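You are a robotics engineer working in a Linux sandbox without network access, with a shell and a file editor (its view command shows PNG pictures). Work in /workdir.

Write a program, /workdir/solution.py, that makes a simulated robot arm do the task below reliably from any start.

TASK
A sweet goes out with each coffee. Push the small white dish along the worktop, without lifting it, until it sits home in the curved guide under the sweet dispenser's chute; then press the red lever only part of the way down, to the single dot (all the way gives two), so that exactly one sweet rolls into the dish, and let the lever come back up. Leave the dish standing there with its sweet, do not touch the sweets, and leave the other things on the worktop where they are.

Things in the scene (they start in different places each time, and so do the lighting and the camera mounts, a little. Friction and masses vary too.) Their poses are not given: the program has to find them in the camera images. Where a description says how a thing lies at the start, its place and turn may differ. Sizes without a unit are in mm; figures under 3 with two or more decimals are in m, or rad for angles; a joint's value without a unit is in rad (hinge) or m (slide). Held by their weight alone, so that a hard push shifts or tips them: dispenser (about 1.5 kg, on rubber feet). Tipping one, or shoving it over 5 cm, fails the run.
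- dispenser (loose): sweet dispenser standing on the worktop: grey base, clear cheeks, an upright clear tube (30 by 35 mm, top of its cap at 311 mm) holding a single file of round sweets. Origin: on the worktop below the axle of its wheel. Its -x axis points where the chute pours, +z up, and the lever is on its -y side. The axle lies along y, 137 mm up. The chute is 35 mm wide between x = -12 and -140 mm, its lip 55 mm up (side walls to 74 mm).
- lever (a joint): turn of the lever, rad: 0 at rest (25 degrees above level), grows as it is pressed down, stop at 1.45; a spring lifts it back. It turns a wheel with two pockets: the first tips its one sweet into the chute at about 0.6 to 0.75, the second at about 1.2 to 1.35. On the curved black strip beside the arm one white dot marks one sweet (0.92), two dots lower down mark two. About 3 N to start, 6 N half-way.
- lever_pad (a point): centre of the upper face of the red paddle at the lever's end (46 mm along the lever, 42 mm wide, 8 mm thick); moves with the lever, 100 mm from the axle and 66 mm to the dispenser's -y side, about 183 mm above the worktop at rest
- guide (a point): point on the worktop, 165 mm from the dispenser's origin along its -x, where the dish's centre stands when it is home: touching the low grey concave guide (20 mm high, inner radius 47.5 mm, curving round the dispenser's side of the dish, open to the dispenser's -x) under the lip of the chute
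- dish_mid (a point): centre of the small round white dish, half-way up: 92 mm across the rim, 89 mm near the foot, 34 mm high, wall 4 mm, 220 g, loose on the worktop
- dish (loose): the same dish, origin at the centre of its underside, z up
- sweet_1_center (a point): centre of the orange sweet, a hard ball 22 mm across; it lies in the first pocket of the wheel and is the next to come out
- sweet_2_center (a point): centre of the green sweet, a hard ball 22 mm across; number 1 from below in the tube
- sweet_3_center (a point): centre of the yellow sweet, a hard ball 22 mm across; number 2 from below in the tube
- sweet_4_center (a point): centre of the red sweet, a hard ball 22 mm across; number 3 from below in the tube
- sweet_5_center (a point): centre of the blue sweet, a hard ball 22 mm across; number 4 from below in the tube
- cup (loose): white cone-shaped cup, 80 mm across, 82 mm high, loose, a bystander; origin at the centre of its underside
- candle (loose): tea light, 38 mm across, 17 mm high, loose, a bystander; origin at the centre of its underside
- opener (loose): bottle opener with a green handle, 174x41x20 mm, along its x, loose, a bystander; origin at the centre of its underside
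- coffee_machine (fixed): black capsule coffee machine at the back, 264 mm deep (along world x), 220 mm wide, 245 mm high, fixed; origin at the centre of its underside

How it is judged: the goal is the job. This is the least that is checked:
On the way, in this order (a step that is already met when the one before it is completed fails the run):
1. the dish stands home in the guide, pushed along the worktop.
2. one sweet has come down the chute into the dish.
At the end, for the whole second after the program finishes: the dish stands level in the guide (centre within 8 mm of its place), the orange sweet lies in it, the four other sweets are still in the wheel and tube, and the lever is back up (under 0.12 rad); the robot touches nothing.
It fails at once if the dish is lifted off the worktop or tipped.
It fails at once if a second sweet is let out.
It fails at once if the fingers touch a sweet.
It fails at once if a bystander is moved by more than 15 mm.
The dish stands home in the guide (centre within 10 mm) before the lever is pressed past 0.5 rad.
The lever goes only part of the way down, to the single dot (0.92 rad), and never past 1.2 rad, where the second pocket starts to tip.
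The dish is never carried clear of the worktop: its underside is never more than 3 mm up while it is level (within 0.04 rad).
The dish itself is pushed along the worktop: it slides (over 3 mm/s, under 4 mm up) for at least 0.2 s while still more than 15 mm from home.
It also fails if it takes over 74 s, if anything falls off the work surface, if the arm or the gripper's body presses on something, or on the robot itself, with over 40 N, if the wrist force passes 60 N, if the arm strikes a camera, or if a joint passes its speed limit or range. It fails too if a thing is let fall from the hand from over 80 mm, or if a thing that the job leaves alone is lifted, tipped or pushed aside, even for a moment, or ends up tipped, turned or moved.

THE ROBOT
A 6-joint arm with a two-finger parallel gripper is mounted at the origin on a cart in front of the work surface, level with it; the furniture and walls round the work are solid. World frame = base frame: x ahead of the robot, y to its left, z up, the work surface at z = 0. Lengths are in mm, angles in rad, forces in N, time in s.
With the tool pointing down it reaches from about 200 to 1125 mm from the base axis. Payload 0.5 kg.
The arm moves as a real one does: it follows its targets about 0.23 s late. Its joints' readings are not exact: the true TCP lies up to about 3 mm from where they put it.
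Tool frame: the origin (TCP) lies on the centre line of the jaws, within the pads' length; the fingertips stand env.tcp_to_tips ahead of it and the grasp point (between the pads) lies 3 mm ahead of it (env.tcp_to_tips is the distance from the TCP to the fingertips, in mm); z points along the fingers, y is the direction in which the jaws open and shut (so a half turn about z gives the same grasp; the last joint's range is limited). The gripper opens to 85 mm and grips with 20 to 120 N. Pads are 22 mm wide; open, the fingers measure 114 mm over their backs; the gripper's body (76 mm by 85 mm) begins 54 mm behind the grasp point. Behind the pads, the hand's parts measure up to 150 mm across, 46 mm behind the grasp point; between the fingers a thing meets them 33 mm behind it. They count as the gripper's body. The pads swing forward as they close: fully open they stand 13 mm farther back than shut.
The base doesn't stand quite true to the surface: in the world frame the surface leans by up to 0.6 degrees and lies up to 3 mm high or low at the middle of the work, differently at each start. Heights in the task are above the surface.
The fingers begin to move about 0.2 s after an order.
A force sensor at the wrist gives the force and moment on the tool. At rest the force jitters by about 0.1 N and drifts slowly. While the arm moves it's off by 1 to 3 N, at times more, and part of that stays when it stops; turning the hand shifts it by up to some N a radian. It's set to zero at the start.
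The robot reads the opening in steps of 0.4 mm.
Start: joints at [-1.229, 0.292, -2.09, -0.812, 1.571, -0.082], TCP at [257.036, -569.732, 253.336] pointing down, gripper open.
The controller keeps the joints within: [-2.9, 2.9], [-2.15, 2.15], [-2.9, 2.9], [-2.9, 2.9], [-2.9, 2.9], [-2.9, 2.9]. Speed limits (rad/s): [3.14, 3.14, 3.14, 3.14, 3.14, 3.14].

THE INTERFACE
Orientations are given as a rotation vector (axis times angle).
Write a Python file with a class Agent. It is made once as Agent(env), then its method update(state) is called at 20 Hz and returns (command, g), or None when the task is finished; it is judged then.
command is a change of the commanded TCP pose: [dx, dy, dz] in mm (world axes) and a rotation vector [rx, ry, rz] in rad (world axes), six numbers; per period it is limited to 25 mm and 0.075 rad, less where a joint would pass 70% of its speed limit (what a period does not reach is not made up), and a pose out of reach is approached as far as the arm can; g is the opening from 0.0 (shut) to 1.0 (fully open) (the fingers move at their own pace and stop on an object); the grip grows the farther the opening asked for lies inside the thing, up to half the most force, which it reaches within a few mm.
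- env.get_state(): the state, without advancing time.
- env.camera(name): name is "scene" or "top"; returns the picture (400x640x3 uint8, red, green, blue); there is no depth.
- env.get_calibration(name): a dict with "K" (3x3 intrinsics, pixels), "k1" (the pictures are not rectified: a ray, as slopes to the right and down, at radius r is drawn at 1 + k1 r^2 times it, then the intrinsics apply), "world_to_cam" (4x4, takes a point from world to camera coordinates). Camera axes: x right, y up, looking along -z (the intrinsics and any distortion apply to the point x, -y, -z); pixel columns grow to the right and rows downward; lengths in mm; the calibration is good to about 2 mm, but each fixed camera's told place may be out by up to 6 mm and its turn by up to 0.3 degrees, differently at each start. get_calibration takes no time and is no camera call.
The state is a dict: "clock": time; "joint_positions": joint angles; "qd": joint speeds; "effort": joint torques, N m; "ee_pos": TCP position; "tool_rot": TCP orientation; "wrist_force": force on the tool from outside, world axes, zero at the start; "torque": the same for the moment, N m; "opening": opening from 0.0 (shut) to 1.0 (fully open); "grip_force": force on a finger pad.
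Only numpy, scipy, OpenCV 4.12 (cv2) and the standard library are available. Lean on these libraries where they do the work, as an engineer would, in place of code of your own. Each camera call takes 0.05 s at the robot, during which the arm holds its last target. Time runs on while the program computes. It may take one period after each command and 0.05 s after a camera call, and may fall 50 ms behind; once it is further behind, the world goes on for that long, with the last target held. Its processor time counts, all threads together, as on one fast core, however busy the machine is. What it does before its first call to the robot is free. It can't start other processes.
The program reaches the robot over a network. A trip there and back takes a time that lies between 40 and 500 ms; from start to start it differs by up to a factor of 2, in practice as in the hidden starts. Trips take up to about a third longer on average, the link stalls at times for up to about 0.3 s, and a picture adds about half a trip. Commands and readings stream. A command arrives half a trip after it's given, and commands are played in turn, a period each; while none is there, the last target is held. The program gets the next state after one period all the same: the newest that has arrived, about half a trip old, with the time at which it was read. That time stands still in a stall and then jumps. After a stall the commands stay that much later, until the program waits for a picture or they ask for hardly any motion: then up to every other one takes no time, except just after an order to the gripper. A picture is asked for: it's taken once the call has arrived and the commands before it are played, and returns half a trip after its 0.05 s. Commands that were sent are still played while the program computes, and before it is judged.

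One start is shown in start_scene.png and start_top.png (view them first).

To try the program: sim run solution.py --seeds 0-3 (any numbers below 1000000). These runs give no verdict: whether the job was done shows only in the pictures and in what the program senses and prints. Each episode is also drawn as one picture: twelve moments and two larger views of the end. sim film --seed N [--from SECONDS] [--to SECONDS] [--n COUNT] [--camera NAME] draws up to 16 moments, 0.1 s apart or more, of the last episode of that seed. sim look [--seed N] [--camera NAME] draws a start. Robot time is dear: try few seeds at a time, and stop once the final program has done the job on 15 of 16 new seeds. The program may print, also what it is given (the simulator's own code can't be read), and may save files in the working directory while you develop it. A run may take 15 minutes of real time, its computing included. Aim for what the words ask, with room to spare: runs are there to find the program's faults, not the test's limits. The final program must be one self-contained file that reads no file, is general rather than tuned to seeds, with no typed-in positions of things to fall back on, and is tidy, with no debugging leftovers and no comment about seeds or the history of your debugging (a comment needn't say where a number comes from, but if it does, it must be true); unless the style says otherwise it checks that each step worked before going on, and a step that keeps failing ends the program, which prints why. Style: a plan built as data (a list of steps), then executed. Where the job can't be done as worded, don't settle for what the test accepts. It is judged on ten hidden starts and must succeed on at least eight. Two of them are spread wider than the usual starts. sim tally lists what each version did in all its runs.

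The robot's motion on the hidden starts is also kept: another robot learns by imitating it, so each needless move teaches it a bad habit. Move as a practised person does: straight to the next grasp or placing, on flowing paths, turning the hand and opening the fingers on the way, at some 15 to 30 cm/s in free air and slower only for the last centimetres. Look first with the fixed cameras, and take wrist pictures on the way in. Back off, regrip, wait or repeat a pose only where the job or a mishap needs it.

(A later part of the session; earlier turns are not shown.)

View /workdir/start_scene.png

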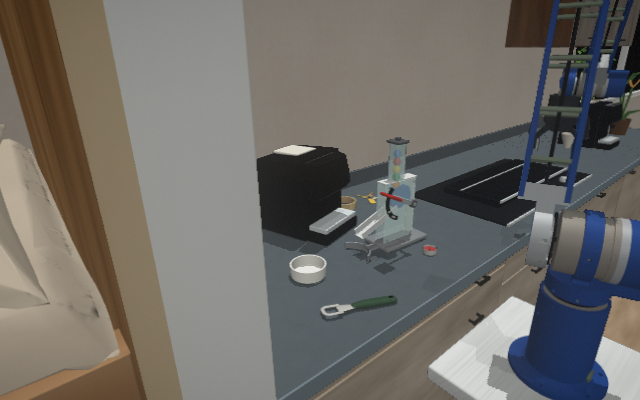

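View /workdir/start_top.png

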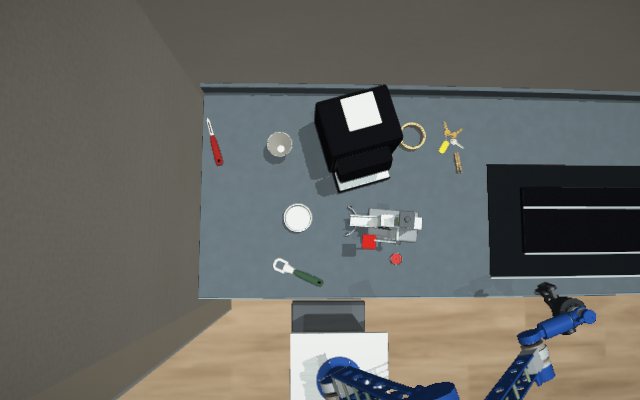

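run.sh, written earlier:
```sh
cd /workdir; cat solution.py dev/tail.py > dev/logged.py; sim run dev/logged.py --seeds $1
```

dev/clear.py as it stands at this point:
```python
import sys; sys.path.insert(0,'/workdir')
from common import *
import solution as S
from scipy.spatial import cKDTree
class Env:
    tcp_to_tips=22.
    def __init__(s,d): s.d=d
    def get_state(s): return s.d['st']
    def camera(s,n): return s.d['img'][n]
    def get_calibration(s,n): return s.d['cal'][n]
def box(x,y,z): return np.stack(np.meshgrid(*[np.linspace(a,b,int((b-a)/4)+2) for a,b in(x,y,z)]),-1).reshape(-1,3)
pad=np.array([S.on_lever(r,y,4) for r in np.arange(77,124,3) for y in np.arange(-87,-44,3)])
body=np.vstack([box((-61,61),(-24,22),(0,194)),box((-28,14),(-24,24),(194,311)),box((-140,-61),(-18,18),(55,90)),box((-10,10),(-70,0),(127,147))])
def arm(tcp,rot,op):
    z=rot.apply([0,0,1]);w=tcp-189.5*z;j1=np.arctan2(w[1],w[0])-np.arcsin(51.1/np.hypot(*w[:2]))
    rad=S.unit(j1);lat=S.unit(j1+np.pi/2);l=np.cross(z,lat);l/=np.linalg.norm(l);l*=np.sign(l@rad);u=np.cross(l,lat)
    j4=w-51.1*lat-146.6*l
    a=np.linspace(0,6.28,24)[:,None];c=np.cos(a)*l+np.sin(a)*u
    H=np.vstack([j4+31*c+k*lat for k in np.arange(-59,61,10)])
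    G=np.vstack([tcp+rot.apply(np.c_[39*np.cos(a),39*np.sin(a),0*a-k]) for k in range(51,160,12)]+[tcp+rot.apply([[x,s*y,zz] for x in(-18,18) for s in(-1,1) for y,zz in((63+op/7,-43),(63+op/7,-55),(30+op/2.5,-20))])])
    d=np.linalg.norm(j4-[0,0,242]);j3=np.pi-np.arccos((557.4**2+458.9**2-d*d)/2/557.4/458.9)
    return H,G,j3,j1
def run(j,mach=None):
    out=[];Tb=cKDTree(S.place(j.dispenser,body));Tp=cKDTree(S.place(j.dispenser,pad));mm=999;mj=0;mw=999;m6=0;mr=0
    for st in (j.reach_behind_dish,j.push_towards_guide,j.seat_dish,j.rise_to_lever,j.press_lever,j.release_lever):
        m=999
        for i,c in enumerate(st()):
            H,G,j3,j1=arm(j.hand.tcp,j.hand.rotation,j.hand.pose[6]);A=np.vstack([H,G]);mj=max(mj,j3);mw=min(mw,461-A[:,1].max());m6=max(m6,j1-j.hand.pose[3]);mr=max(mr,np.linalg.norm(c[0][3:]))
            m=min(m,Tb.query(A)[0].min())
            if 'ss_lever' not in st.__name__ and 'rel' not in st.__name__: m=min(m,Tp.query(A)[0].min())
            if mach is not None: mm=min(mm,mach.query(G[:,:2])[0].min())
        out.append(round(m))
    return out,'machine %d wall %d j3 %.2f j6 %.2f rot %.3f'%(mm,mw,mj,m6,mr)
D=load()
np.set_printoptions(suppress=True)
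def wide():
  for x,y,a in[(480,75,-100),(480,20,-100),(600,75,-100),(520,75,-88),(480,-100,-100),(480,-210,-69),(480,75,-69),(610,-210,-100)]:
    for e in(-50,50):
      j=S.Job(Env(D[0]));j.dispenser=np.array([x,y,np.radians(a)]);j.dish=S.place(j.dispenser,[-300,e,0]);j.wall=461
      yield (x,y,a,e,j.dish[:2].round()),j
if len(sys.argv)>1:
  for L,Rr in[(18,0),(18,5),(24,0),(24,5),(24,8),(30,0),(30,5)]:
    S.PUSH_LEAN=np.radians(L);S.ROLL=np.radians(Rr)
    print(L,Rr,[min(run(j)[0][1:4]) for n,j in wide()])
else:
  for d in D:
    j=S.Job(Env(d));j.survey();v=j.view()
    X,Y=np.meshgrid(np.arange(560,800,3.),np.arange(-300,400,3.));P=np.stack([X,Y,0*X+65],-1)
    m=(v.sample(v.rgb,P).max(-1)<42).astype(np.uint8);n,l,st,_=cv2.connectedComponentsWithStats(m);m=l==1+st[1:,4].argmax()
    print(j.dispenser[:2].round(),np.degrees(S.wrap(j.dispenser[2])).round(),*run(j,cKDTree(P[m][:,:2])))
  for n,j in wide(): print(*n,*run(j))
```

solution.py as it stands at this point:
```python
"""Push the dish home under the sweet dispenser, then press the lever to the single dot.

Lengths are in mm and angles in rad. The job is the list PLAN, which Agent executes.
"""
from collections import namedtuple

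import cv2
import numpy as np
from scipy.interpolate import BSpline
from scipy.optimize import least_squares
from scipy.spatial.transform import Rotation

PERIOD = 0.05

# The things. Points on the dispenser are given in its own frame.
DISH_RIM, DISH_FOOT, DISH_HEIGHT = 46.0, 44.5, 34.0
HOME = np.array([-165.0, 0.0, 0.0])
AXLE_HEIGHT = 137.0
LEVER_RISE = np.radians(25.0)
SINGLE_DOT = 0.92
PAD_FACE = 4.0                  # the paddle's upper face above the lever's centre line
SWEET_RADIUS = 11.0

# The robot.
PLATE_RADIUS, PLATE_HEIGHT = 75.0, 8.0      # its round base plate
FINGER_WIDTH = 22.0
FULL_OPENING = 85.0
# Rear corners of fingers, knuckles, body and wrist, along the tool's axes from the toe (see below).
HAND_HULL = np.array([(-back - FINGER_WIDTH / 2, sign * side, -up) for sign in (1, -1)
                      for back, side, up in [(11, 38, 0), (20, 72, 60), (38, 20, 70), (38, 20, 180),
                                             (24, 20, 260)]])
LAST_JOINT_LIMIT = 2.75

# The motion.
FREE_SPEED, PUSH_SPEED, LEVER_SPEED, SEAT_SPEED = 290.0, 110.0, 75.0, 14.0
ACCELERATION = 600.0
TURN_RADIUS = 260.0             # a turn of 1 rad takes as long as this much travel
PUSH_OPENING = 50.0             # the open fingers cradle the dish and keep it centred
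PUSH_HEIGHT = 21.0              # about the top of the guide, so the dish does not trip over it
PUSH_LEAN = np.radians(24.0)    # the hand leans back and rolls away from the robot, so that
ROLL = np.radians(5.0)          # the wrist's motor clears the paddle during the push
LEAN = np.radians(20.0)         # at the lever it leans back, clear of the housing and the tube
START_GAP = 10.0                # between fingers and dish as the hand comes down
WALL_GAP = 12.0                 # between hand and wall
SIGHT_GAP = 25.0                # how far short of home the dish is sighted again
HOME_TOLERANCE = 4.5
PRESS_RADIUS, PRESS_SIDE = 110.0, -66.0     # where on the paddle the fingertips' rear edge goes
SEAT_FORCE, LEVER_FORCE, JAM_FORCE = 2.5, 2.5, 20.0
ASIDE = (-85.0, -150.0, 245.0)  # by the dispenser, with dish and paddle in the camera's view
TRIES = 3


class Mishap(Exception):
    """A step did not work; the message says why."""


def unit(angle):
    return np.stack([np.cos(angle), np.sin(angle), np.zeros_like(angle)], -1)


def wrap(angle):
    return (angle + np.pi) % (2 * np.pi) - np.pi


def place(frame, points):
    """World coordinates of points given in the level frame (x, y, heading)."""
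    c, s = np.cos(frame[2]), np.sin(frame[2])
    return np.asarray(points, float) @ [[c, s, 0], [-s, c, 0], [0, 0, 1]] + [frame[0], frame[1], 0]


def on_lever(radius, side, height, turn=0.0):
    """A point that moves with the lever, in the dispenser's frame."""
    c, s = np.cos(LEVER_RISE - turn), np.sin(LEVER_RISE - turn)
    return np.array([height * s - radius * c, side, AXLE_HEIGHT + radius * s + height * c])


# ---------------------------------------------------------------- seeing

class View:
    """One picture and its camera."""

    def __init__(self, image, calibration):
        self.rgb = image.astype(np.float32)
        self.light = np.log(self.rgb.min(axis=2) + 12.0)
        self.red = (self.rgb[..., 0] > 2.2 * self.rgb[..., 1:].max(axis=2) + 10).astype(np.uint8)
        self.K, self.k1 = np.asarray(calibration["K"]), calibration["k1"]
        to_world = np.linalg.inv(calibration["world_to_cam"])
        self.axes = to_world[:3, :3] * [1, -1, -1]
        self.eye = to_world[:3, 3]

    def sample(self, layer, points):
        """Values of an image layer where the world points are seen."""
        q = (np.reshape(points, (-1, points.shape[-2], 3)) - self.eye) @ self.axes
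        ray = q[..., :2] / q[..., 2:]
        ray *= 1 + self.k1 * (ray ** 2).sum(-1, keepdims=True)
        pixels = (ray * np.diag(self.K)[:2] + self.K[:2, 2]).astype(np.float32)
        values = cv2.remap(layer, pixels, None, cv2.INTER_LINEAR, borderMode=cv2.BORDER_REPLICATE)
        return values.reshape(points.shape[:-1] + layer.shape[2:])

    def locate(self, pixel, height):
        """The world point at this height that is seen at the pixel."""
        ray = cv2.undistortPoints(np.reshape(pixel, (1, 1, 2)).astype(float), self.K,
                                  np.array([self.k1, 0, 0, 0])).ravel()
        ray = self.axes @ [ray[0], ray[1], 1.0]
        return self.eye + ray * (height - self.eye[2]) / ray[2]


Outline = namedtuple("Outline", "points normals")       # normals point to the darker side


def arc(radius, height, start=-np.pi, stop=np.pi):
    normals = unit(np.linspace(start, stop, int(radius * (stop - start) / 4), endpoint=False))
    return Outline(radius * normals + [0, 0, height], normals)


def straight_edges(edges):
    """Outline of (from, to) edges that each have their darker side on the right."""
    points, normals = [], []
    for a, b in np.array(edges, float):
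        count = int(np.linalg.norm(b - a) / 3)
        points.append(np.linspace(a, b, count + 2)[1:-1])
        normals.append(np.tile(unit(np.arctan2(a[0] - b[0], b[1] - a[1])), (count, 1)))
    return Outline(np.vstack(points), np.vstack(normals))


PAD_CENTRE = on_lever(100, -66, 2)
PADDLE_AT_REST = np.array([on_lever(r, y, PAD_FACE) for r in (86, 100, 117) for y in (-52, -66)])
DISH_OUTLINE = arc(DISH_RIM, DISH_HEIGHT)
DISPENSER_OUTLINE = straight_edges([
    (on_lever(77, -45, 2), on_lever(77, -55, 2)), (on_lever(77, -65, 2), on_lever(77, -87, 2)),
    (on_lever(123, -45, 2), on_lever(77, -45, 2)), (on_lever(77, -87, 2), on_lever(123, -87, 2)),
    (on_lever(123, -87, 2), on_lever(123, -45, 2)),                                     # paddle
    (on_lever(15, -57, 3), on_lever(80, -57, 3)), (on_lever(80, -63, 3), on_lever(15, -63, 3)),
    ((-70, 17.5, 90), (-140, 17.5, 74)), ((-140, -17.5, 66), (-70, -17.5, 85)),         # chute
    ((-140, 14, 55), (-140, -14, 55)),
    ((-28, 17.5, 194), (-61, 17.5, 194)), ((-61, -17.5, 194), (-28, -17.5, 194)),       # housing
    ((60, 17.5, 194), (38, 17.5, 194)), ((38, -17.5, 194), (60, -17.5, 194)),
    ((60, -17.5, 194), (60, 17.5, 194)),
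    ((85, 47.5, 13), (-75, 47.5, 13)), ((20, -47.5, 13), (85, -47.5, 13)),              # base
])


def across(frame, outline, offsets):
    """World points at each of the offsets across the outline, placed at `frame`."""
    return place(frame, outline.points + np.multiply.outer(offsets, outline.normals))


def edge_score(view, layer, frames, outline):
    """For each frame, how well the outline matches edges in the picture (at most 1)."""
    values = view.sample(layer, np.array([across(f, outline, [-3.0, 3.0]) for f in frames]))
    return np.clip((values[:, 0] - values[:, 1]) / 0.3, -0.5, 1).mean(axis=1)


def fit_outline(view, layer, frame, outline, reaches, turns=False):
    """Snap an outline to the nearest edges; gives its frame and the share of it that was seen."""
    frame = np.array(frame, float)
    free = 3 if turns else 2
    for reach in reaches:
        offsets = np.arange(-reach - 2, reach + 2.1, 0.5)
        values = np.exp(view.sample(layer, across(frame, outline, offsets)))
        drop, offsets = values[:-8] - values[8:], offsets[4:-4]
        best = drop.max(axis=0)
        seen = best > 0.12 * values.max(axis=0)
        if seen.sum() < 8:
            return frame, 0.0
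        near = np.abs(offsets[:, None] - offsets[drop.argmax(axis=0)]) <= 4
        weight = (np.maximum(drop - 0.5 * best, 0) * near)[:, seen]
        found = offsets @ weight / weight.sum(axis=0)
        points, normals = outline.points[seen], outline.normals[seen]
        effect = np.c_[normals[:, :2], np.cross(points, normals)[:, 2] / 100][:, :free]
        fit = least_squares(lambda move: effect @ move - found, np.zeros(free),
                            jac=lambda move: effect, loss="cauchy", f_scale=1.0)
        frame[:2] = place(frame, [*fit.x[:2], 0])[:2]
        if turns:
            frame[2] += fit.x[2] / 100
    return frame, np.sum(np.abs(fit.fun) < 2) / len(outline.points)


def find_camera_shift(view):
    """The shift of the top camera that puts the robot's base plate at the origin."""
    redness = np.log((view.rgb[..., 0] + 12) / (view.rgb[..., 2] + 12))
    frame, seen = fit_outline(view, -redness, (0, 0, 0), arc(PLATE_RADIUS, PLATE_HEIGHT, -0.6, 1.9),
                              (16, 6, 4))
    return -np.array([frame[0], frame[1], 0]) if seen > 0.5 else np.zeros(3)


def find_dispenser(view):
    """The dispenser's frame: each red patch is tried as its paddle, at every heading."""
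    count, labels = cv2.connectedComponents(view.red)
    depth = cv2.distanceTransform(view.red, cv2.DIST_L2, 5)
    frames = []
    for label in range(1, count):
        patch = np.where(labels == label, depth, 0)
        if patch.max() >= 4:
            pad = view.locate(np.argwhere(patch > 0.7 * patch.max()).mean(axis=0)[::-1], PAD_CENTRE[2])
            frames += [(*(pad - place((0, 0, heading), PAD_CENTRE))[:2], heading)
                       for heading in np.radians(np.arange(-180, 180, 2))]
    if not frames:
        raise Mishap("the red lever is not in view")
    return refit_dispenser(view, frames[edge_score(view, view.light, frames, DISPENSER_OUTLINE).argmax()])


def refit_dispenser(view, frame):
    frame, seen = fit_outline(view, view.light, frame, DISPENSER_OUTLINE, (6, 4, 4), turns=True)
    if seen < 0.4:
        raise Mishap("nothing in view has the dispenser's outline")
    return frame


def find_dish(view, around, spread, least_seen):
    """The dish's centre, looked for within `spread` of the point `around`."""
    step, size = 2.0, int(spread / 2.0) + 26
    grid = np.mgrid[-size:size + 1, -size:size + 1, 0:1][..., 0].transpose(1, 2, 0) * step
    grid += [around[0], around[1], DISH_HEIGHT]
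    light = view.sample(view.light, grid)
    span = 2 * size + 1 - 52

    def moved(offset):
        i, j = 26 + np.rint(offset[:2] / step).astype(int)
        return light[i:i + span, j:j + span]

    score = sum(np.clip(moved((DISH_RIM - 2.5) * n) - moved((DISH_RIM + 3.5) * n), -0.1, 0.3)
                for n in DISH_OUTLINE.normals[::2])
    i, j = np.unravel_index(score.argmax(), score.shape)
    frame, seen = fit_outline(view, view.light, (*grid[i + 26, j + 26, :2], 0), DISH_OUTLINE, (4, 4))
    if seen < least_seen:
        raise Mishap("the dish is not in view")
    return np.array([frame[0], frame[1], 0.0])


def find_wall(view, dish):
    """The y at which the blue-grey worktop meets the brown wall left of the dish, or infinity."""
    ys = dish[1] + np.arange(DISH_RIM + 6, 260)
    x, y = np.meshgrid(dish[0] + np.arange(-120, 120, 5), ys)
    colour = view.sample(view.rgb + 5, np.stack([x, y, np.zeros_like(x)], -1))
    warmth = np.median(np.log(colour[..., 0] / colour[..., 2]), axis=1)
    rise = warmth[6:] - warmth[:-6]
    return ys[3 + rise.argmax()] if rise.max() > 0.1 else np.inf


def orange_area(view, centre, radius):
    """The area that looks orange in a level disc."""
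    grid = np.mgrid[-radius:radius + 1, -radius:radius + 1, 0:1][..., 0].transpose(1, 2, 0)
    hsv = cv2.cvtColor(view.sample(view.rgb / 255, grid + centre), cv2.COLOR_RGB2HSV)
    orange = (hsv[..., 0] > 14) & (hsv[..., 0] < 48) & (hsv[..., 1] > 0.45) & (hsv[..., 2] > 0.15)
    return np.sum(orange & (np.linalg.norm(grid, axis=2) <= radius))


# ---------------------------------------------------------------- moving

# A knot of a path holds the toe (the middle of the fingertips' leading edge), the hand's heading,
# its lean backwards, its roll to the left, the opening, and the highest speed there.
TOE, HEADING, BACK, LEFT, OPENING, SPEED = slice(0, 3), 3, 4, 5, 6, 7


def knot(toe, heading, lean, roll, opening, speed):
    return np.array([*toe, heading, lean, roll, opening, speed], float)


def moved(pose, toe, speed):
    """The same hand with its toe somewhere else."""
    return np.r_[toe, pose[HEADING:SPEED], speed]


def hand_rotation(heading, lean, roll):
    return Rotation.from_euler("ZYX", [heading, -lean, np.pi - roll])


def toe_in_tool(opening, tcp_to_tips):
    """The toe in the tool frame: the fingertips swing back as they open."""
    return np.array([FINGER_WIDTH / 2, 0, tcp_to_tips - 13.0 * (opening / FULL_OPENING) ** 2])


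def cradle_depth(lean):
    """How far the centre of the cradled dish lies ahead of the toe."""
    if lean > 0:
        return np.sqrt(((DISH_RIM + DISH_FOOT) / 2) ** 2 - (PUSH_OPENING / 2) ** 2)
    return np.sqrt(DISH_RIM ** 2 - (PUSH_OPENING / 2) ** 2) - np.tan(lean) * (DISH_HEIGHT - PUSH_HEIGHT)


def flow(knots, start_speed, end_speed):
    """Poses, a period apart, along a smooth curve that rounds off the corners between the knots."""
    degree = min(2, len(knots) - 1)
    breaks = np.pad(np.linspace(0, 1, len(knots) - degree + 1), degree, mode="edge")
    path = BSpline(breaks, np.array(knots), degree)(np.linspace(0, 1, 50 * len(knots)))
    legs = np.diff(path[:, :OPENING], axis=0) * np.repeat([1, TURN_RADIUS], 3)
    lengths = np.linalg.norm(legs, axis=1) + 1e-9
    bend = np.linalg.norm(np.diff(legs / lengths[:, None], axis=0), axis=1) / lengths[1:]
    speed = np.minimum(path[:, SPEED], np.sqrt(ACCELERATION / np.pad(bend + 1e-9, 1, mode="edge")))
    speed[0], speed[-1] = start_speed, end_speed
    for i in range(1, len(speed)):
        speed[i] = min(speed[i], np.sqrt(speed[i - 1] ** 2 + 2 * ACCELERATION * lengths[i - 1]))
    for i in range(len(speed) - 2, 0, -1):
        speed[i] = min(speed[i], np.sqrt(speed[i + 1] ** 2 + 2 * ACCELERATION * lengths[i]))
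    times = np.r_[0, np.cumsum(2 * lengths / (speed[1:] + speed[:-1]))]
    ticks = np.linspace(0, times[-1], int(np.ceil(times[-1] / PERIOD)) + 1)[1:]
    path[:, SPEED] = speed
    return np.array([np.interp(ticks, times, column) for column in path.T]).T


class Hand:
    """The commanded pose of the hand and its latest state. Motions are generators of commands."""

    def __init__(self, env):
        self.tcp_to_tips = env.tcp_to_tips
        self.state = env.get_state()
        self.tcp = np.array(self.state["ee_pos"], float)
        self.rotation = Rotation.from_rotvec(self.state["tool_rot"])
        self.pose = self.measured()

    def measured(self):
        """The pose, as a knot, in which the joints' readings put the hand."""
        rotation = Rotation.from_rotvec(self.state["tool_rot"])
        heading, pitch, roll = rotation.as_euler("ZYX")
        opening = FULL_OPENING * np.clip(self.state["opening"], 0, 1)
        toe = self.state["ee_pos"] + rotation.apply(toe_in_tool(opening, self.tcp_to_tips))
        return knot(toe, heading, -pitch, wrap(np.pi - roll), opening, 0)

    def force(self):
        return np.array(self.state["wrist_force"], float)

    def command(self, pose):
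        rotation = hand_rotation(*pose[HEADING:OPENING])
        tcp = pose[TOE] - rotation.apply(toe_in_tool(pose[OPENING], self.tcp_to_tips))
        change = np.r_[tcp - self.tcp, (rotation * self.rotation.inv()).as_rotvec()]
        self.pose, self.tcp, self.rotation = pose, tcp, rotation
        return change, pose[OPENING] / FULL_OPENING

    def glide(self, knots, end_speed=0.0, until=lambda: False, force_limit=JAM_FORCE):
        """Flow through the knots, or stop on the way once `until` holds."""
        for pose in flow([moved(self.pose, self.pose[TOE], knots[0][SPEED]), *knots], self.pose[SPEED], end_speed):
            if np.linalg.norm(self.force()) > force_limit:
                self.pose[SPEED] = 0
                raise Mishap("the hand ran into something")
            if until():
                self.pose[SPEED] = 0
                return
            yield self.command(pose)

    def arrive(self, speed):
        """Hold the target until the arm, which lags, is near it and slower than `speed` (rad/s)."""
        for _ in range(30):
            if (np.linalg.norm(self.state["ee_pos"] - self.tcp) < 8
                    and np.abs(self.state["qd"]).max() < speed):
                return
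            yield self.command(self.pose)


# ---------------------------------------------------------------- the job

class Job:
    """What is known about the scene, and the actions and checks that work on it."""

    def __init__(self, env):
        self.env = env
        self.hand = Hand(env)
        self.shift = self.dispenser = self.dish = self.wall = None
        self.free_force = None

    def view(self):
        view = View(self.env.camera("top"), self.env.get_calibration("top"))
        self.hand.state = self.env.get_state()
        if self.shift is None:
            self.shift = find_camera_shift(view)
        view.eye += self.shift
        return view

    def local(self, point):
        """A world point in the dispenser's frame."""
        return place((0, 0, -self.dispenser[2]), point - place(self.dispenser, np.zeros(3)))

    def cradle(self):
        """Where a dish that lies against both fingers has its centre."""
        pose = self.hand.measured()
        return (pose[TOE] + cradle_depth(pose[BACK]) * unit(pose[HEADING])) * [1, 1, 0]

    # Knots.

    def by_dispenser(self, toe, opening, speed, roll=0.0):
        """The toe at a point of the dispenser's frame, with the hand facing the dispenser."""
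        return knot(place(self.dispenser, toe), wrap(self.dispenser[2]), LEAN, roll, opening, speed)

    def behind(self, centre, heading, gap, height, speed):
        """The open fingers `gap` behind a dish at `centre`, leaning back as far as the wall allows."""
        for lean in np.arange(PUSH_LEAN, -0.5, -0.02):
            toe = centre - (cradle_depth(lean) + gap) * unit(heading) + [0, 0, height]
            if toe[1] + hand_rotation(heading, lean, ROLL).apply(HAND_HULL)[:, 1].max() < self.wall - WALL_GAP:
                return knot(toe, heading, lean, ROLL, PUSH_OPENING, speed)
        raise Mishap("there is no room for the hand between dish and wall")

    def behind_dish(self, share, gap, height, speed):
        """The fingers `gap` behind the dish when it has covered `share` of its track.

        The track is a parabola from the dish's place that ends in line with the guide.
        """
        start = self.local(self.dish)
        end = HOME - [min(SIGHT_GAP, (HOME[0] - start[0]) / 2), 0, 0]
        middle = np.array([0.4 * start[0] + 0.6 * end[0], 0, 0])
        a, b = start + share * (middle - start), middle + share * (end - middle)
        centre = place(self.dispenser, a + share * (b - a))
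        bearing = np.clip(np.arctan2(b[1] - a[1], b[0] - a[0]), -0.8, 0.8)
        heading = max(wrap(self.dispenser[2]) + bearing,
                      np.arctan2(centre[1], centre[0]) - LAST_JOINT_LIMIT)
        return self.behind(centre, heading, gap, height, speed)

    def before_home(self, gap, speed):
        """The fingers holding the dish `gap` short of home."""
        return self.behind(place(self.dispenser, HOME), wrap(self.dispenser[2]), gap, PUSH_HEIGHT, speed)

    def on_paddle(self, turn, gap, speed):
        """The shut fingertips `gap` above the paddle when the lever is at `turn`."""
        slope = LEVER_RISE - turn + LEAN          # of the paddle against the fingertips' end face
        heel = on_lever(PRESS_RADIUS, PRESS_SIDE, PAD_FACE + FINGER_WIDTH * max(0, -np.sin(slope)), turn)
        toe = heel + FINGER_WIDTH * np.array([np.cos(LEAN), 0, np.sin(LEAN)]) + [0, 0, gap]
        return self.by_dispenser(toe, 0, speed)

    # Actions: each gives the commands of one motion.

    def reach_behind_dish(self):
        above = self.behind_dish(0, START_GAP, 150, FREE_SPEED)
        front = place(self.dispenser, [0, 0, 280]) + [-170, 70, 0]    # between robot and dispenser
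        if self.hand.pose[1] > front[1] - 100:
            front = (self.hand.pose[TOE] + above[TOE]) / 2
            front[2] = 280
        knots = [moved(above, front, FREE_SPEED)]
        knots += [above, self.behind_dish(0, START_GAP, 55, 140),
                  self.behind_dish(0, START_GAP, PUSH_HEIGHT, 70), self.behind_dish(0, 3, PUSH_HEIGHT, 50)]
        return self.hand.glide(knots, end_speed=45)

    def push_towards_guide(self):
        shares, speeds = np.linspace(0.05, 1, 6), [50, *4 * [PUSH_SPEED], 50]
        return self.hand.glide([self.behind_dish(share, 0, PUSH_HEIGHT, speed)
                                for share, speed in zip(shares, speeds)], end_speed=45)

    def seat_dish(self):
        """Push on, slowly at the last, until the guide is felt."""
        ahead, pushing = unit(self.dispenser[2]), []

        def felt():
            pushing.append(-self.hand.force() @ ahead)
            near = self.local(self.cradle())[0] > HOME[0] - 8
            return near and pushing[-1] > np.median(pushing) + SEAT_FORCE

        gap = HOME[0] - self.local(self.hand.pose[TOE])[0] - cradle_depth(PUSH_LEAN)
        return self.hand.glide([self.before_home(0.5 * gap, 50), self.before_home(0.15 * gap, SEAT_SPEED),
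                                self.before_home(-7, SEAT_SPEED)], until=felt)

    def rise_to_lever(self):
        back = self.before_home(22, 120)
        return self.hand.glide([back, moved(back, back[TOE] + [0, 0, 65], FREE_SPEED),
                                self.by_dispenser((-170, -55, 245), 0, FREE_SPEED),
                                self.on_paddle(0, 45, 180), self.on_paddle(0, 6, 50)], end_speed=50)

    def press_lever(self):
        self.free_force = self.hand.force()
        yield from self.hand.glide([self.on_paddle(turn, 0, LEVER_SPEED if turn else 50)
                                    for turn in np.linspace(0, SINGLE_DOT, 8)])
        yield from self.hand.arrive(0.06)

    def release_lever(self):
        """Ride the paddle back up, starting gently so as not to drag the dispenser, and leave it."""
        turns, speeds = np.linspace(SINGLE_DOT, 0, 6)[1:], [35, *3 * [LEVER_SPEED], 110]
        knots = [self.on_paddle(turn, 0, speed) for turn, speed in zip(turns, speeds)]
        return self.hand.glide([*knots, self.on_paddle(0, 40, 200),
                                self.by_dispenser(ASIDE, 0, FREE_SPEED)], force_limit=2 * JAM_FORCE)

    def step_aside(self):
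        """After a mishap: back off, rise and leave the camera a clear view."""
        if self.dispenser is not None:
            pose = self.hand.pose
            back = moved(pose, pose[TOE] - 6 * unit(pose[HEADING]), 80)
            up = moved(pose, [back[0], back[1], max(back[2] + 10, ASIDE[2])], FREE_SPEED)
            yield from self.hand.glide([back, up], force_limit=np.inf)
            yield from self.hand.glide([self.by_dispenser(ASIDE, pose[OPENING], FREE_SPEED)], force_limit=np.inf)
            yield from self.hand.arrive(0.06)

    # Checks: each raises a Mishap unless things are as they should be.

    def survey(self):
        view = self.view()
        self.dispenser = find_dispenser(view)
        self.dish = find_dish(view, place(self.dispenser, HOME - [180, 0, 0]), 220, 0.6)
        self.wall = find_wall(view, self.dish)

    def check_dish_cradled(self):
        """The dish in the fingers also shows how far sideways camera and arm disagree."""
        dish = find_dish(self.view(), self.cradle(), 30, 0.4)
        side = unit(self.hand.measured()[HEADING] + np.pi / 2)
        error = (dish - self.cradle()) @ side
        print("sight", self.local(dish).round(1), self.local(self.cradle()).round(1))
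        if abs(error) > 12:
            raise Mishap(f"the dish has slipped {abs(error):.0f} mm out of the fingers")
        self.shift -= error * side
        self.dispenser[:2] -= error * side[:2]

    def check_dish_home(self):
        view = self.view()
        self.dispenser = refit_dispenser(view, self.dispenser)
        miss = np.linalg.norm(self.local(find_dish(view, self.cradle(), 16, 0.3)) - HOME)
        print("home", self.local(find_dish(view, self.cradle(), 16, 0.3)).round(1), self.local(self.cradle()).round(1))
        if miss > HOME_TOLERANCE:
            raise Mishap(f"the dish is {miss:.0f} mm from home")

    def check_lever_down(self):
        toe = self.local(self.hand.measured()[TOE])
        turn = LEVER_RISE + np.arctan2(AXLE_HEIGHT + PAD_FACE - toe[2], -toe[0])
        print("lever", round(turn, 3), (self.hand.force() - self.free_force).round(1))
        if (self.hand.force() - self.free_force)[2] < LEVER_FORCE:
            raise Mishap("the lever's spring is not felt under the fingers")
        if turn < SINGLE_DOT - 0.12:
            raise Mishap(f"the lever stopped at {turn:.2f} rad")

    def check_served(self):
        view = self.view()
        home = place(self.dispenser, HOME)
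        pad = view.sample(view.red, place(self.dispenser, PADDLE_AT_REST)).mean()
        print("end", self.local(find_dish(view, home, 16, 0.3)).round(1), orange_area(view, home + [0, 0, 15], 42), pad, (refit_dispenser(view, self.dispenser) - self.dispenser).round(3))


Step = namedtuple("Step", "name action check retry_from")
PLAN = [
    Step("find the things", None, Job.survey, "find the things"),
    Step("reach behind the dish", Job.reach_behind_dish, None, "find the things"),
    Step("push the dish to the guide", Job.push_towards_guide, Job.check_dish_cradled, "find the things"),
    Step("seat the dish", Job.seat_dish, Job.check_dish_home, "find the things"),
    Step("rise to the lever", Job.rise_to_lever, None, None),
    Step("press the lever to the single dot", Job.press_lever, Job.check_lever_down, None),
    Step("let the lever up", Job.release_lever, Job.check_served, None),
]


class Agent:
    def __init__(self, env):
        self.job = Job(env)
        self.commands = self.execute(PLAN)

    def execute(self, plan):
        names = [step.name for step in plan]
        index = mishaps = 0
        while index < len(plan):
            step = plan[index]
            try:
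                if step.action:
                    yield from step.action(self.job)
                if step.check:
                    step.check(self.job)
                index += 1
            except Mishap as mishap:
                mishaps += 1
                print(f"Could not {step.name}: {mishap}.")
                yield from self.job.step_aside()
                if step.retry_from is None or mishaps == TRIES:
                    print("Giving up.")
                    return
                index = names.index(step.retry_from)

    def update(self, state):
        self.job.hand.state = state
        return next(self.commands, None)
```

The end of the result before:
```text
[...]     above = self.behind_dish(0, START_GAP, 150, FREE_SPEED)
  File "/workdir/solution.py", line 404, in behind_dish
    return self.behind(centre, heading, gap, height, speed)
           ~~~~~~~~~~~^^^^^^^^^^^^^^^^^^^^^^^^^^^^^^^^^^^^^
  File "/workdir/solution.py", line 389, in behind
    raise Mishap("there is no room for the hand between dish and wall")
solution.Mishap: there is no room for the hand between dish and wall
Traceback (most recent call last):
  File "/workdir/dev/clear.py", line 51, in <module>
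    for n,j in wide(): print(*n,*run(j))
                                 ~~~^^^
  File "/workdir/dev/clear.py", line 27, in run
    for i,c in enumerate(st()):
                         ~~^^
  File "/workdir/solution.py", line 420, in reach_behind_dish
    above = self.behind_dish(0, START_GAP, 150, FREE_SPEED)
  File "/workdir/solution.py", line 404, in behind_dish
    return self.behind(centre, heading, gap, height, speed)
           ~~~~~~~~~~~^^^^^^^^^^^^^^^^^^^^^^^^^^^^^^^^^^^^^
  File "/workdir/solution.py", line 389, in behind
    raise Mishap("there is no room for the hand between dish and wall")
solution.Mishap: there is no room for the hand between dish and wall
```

```bash
cd /workdir; python3 - <<'E'
s=open('solution.py').read()
def rep(x,y):
    global s
    assert x in s,x
    s=s.replace(x,y)
def between(a,b,y):
    global s
    i=s.index(a);j=s.index(b,i);s=s[:i]+y+s[j:]
rep('''    def view(self):
        view''','''    def view(self):
        """A picture from the top camera, corrected to agree with the arm."""
        view''')
rep('''raise Mishap("there is no room for the hand between dish and wall")''','''raise NoRoom("the hand does not fit between dish and wall")''')
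rep('''def unit(angle):''','''class NoRoom(Mishap):
    """The hand cannot get behind the dish."""


def unit(angle):''')
rep('''        bearing = np.clip(np.arctan2(b[1] - a[1], b[0] - a[0]), -0.8, 0.8)
''','''        widest = np.clip((HOME[0] - start[0]) / 120, 0, 0.8)
        bearing = np.clip(np.arctan2(b[1] - a[1], b[0] - a[0]), -widest, widest)
''')
between("    def reach_behind_dish","    def push_towards",'''    def way_down_to(self, pose):
        """Knots that lead, between robot and dispenser if need be, to just above `pose`."""
        knots = []
        if self.local(self.hand.pose[TOE])[0] > -60:
            knots.append(moved(pose, place(self.dispenser, [0, 0, 280]) + [-170, 70, 0], FREE_SPEED))
        height = np.clip(self.hand.pose[2], 80, 150)
        return [*knots, moved(pose, [*pose[:2], height], FREE_SPEED), moved(pose, [*pose[:2], 58], 140)]

    def draw_dish_from_wall(self):
        """Only if the hand does not fit behind the dish: slide it out with the fingers inside it."""
        try:
            self.behind_dish(0, START_GAP, PUSH_HEIGHT, 0)
        except NoRoom:
            heading, out = wrap(self.dispenser[2]), np.array([0, -1.0, 0])
            toe = self.dish + (FINGER_WIDTH / 2 + 8) * out + [0, 0, PUSH_HEIGHT]
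            inside = knot(toe, heading, -0.1, 0, 0, 70)
            self.dish = self.dish + DRAW_DISTANCE * out
            end = self.dish + (DISH_INSIDE - 2) * out + [0, 0, PUSH_HEIGHT]
            yield from self.hand.glide([*self.way_down_to(inside), inside,
                                        moved(inside, toe + 15 * out, 50), moved(inside, end, 70)])
            yield from self.hand.glide([moved(inside, end - 15 * out, 80),
                                        moved(inside, end - 15 * out + [0, 0, 50], 150)], end_speed=60)

    def reach_behind_dish(self):
        start = self.behind_dish(0, START_GAP, PUSH_HEIGHT, 70)
        return self.hand.glide([*self.way_down_to(start), start, self.behind_dish(0, 3, PUSH_HEIGHT, 50)],
                               end_speed=45)

''')
between("        gap = HOME[0] - self.local(self.hand.pose","    def rise_to",'''        gap = HOME[0] - self.local(self.hand.pose[TOE])[0] - cradle_depth(PUSH_LEAN)
        yield from self.hand.glide([self.before_home(0.5 * gap, 50),
                                    self.before_home(0.15 * gap, SEAT_SPEED),
                                    self.before_home(-7, SEAT_SPEED)], until=felt)
        # The target runs ahead of the arm: take back the surplus, which would shove the dispenser.
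        lead = (self.hand.pose[TOE] - self.hand.measured()[TOE]) @ ahead
        yield self.hand.command(moved(self.hand.pose, self.hand.pose[TOE] - max(lead - 2.5, 0) * ahead, 0))

''')
between("    def check_served","Step = ",'''    def check_served(self):
        view = self.view()
        home = place(self.dispenser, HOME)
        print("end", self.local(find_dish(view, home, 16, 0.3)).round(1), orange_area(view, home), (refit_dispenser(view, self.dispenser) - self.dispenser).round(3))
        if view.sample(view.red, place(self.dispenser, PADDLE_AT_REST)).mean() < 0.6:
            raise Mishap("the paddle is not seen back up")
        if np.linalg.norm(find_dish(view, home, 16, 0.3) - home) > HOME_TOLERANCE + 2:
            raise Mishap("the dish has left the guide")
        if orange_area(view, home) < 40:            # the chute may hide the sweet from above
            if orange_area(View(self.env.camera("scene"), self.env.get_calibration("scene")), home) < 40:
                raise Mishap("no orange sweet is seen in the dish")


''')
between("def orange_area","# ------",'''def orange_area(view, dish):
    """How much of the dish's inside looks orange, in square mm."""
    grid = level_grid(int(DISH_INSIDE), 1.0)
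    hsv = cv2.cvtColor(view.sample(view.rgb / 255, grid + dish + [0, 0, 16]), cv2.COLOR_RGB2HSV)
    orange = (hsv[..., 0] > 14) & (hsv[..., 0] < 48) & (hsv[..., 1] > 0.45) & (hsv[..., 2] > 0.15)
    return np.sum(orange & (np.linalg.norm(grid, axis=2) <= DISH_INSIDE))


''')
between("    step, size = 2.0","    if seen < least_seen",'''    step, border = 2.0, 26
    grid = level_grid(int(spread / step) + border, step) + [around[0], around[1], DISH_HEIGHT]
    light = view.sample(view.light, grid)
    centres = grid[border:-border, border:-border]

    def light_at(offset):
        i, j = border + np.rint(offset[:2] / step).astype(int)
        return light[i:i + len(centres), j:j + len(centres)]

    score = sum(np.clip(light_at((DISH_RIM - 2.5) * n) - light_at((DISH_RIM + 3.5) * n), -0.1, 0.3)
                for n in DISH_OUTLINE.normals[::2])
    x, y, _ = centres.reshape(-1, 3)[score.argmax()]
    frame, seen = fit_outline(view, view.light, (x, y, 0), DISH_OUTLINE, (4, 4))
''')
rep('''def on_lever(''','''def level_grid(count, step):
    """A square of points at z = 0 that reaches `count` steps each way from the origin."""
    return np.mgrid[-count:count + 1, -count:count + 1, 0:1][..., 0].transpose(1, 2, 0) * step


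def on_lever(''')
rep("DISH_RIM, DISH_FOOT, DISH_HEIGHT = 46.0, 44.5, 34.0","DISH_RIM, DISH_FOOT, DISH_INSIDE = 46.0, 44.5, 42.0     # radii\nDISH_HEIGHT = 34.0")
rep("SWEET_RADIUS = 11.0\n","")
rep("SIGHT_GAP = 25.0 ","DRAW_DISTANCE = 50.0            # how far a dish that stands too near the wall is slid out first\nSIGHT_GAP = 25.0 ")
rep("np.arange(PUSH_LEAN, -0.5, -0.02)","np.arange(PUSH_LEAN, -0.35, -0.02)")
rep('''    Step("reach behind''','''    Step("make room behind the dish", Job.draw_dish_from_wall, None, "find the things"),
    Step("reach behind''')
open('solution.py','w').write(s)
c=open('dev/clear.py').read().replace("for st in (j.reach","for st in (j.draw_dish_from_wall,j.reach").replace("[1:4]","[2:5]")
open('dev/clear.py','w').write(c)
t=open('dev/tail.py').read()
t+='''
_cl=Job.check_lever_down
def _c(s):
    _cl(s)
    if os.environ.get("X") or SCENE: s.env.camera("scene")
PLAN[6]=PLAN[6]._replace(check=_c)
SCENE=True
_sv=Job.survey
def _s(s):
    if s.shift is None and SCENE: s.env.camera("scene")
    _sv(s); print("disp",s.dispenser.round(2),"dish",s.dish.round(),"wall",s.wall)
PLAN[0]=PLAN[0]._replace(check=_s)
'''
open('dev/tail.py','w').write(t)
E
cd dev; python3 clear.py | tail -17; cd ..; bash dev/run.sh 1,7,11
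```

```text
[557.  27.] -93.0 [999, 80, 49, 28, 28, 29, 30] machine 141 wall 23 j3 2.58 j6 2.09 rot 0.018
480 75 -100 -50 [483. 379.] [4, 36, 27, 35, 35, 29, 30] machine 999 wall 17 j3 2.61 j6 2.29 rot 0.052
480 75 -100 50 [581. 362.] [0, 8, 50, 35, 35, 29, 30] machine 999 wall 26 j3 2.60 j6 2.73 rot 0.052
480 20 -100 -50 [483. 324.] [999, 66, 47, 30, 30, 29, 30] machine 999 wall 17 j3 2.65 j6 2.21 rot 0.019
480 20 -100 50 [581. 307.] [999, 7, 47, 30, 30, 29, 30] machine 999 wall 27 j3 2.60 j6 2.73 rot 0.023
600 75 -100 -50 [603. 379.] [9, 49, 33, 30, 30, 29, 30] machine 999 wall 17 j3 2.50 j6 2.20 rot 0.052
600 75 -100 50 [701. 362.] [1, 18, 47, 30, 30, 29, 30] machine 999 wall 28 j3 2.48 j6 2.73 rot 0.051
520 75 -88 -50 [460. 373.] [22, 77, 43, 28, 28, 29, 30] machine 999 wall 21 j3 2.58 j6 2.10 rot 0.052
520 75 -88 50 [559. 377.] [4, 41, 49, 28, 28, 29, 30] machine 999 wall 18 j3 2.57 j6 2.73 rot 0.052
480 -100 -100 -50 [483. 204.] [999, 77, 52, 29, 29, 29, 30] machine 999 wall 99 j3 2.72 j6 2.03 rot 0.019
480 -100 -100 50 [581. 187.] [999, 8, 52, 29, 29, 29, 30] machine 999 wall 155 j3 2.56 j6 2.69 rot 0.029
480 -210 -69 -50 [326.  52.] [999, 98, 90, 58, 40, 29, 30] machine 999 wall 290 j3 3.05 j6 1.32 rot 0.021
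480 -210 -69 50 [419.  88.] [999, 53, 90, 58, 40, 29, 30] machine 999 wall 216 j3 2.75 j6 2.19 rot 0.024
480 75 -69 -50 [326. 337.] [999, 93, 62, 39, 39, 29, 30] machine 999 wall 12 j3 2.71 j6 1.90 rot 0.019
480 75 -69 50 [419. 373.] [8, 60, 62, 39, 39, 29, 30] machine 999 wall 16 j3 2.64 j6 2.54 rot 0.051
610 -210 -100 -50 [613.  94.] [999, 91, 71, 46, 40, 29, 30] machine 999 wall 209 j3 2.53 j6 1.82 rot 0.019
610 -210 -100 50 [711.  77.] [999, 32, 71, 46, 40, 29, 30] machine 999 wall 265 j3 2.38 j6 2.52 rot 0.032
seed 1: ran (17.92 s, 0.11 s of it while the program computed)
  peaks (forces smoothed over 0.04 s; joint_speed as a share of its limit): {'wrist_N': 8.89, 'joint_speed': 0.29}
  printed:
    disp [499.41  50.26  -1.3 ] dish [431. 363.   0.] wall 461.5465579785047
    sight [-203.7    2.4    0. ] [-196.2    0.5    0. ]
    home [-165.8    0.2    0. ] [-161.4    0.6    0. ]
    lever 0.881 [ 1.6 -2.3  7.1]
    end [-166.3   -1.4    0. ] 317 [ 0.039 -0.2   -0.   ]
    /workdir/data/r_1799218463_1553.pkl
seed 7: ran (16.06 s, 0.25 s of it while the program computed)
  peaks (forces smoothed over 0.04 s; joint_speed as a share of its limit): {'wrist_N': 7.88, 'joint_speed': 0.28}
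  printed:
    disp [ 546.18 -138.78   -1.58] dish [526. 137.   0.] wall inf
    sight [-200.2    1.3    0. ] [-193.2   -0.     0. ]
    home [-165.9    0.7    0. ] [-160.3    0.6    0. ]
    lever 0.876 [ 2.7 -1.7  7. ]
    end [-166.4   -0.9    0. ] 211 [ 0.065 -0.114 -0.001]
    /workdir/data/r_1799218459_1552.pkl
seed 11: ran (17.49 s, 0.07 s of it while the program computed)
  peaks (forces smoothed over 0.04 s; joint_speed as a share of its limit): {'wrist_N': 7.79, 'joint_speed': 0.38}
  printed:
    disp [531.41 -11.2   -1.66] dish [596. 285.   0.] wall 461.0975804947511
    sight [-199.1    2.8    0. ] [-192.7    0.6    0. ]
    home [-165.4    0.3    0. ] [-160.2    0.6    0. ]
    lever 0.881 [4.  3.9 4.8]
    end [-166.    -1.1    0. ] 294 [-1.113 -0.724  0.019]
    /workdir/data/r_1799218465_1554.pkl
seed 1 drawn, picture: /workdir/pics/film_28_1.png
seed 7 drawn, picture: /workdir/pics/film_28_7.png
seed 11 drawn, picture: /workdir/pics/film_28_11.png
3 run
```

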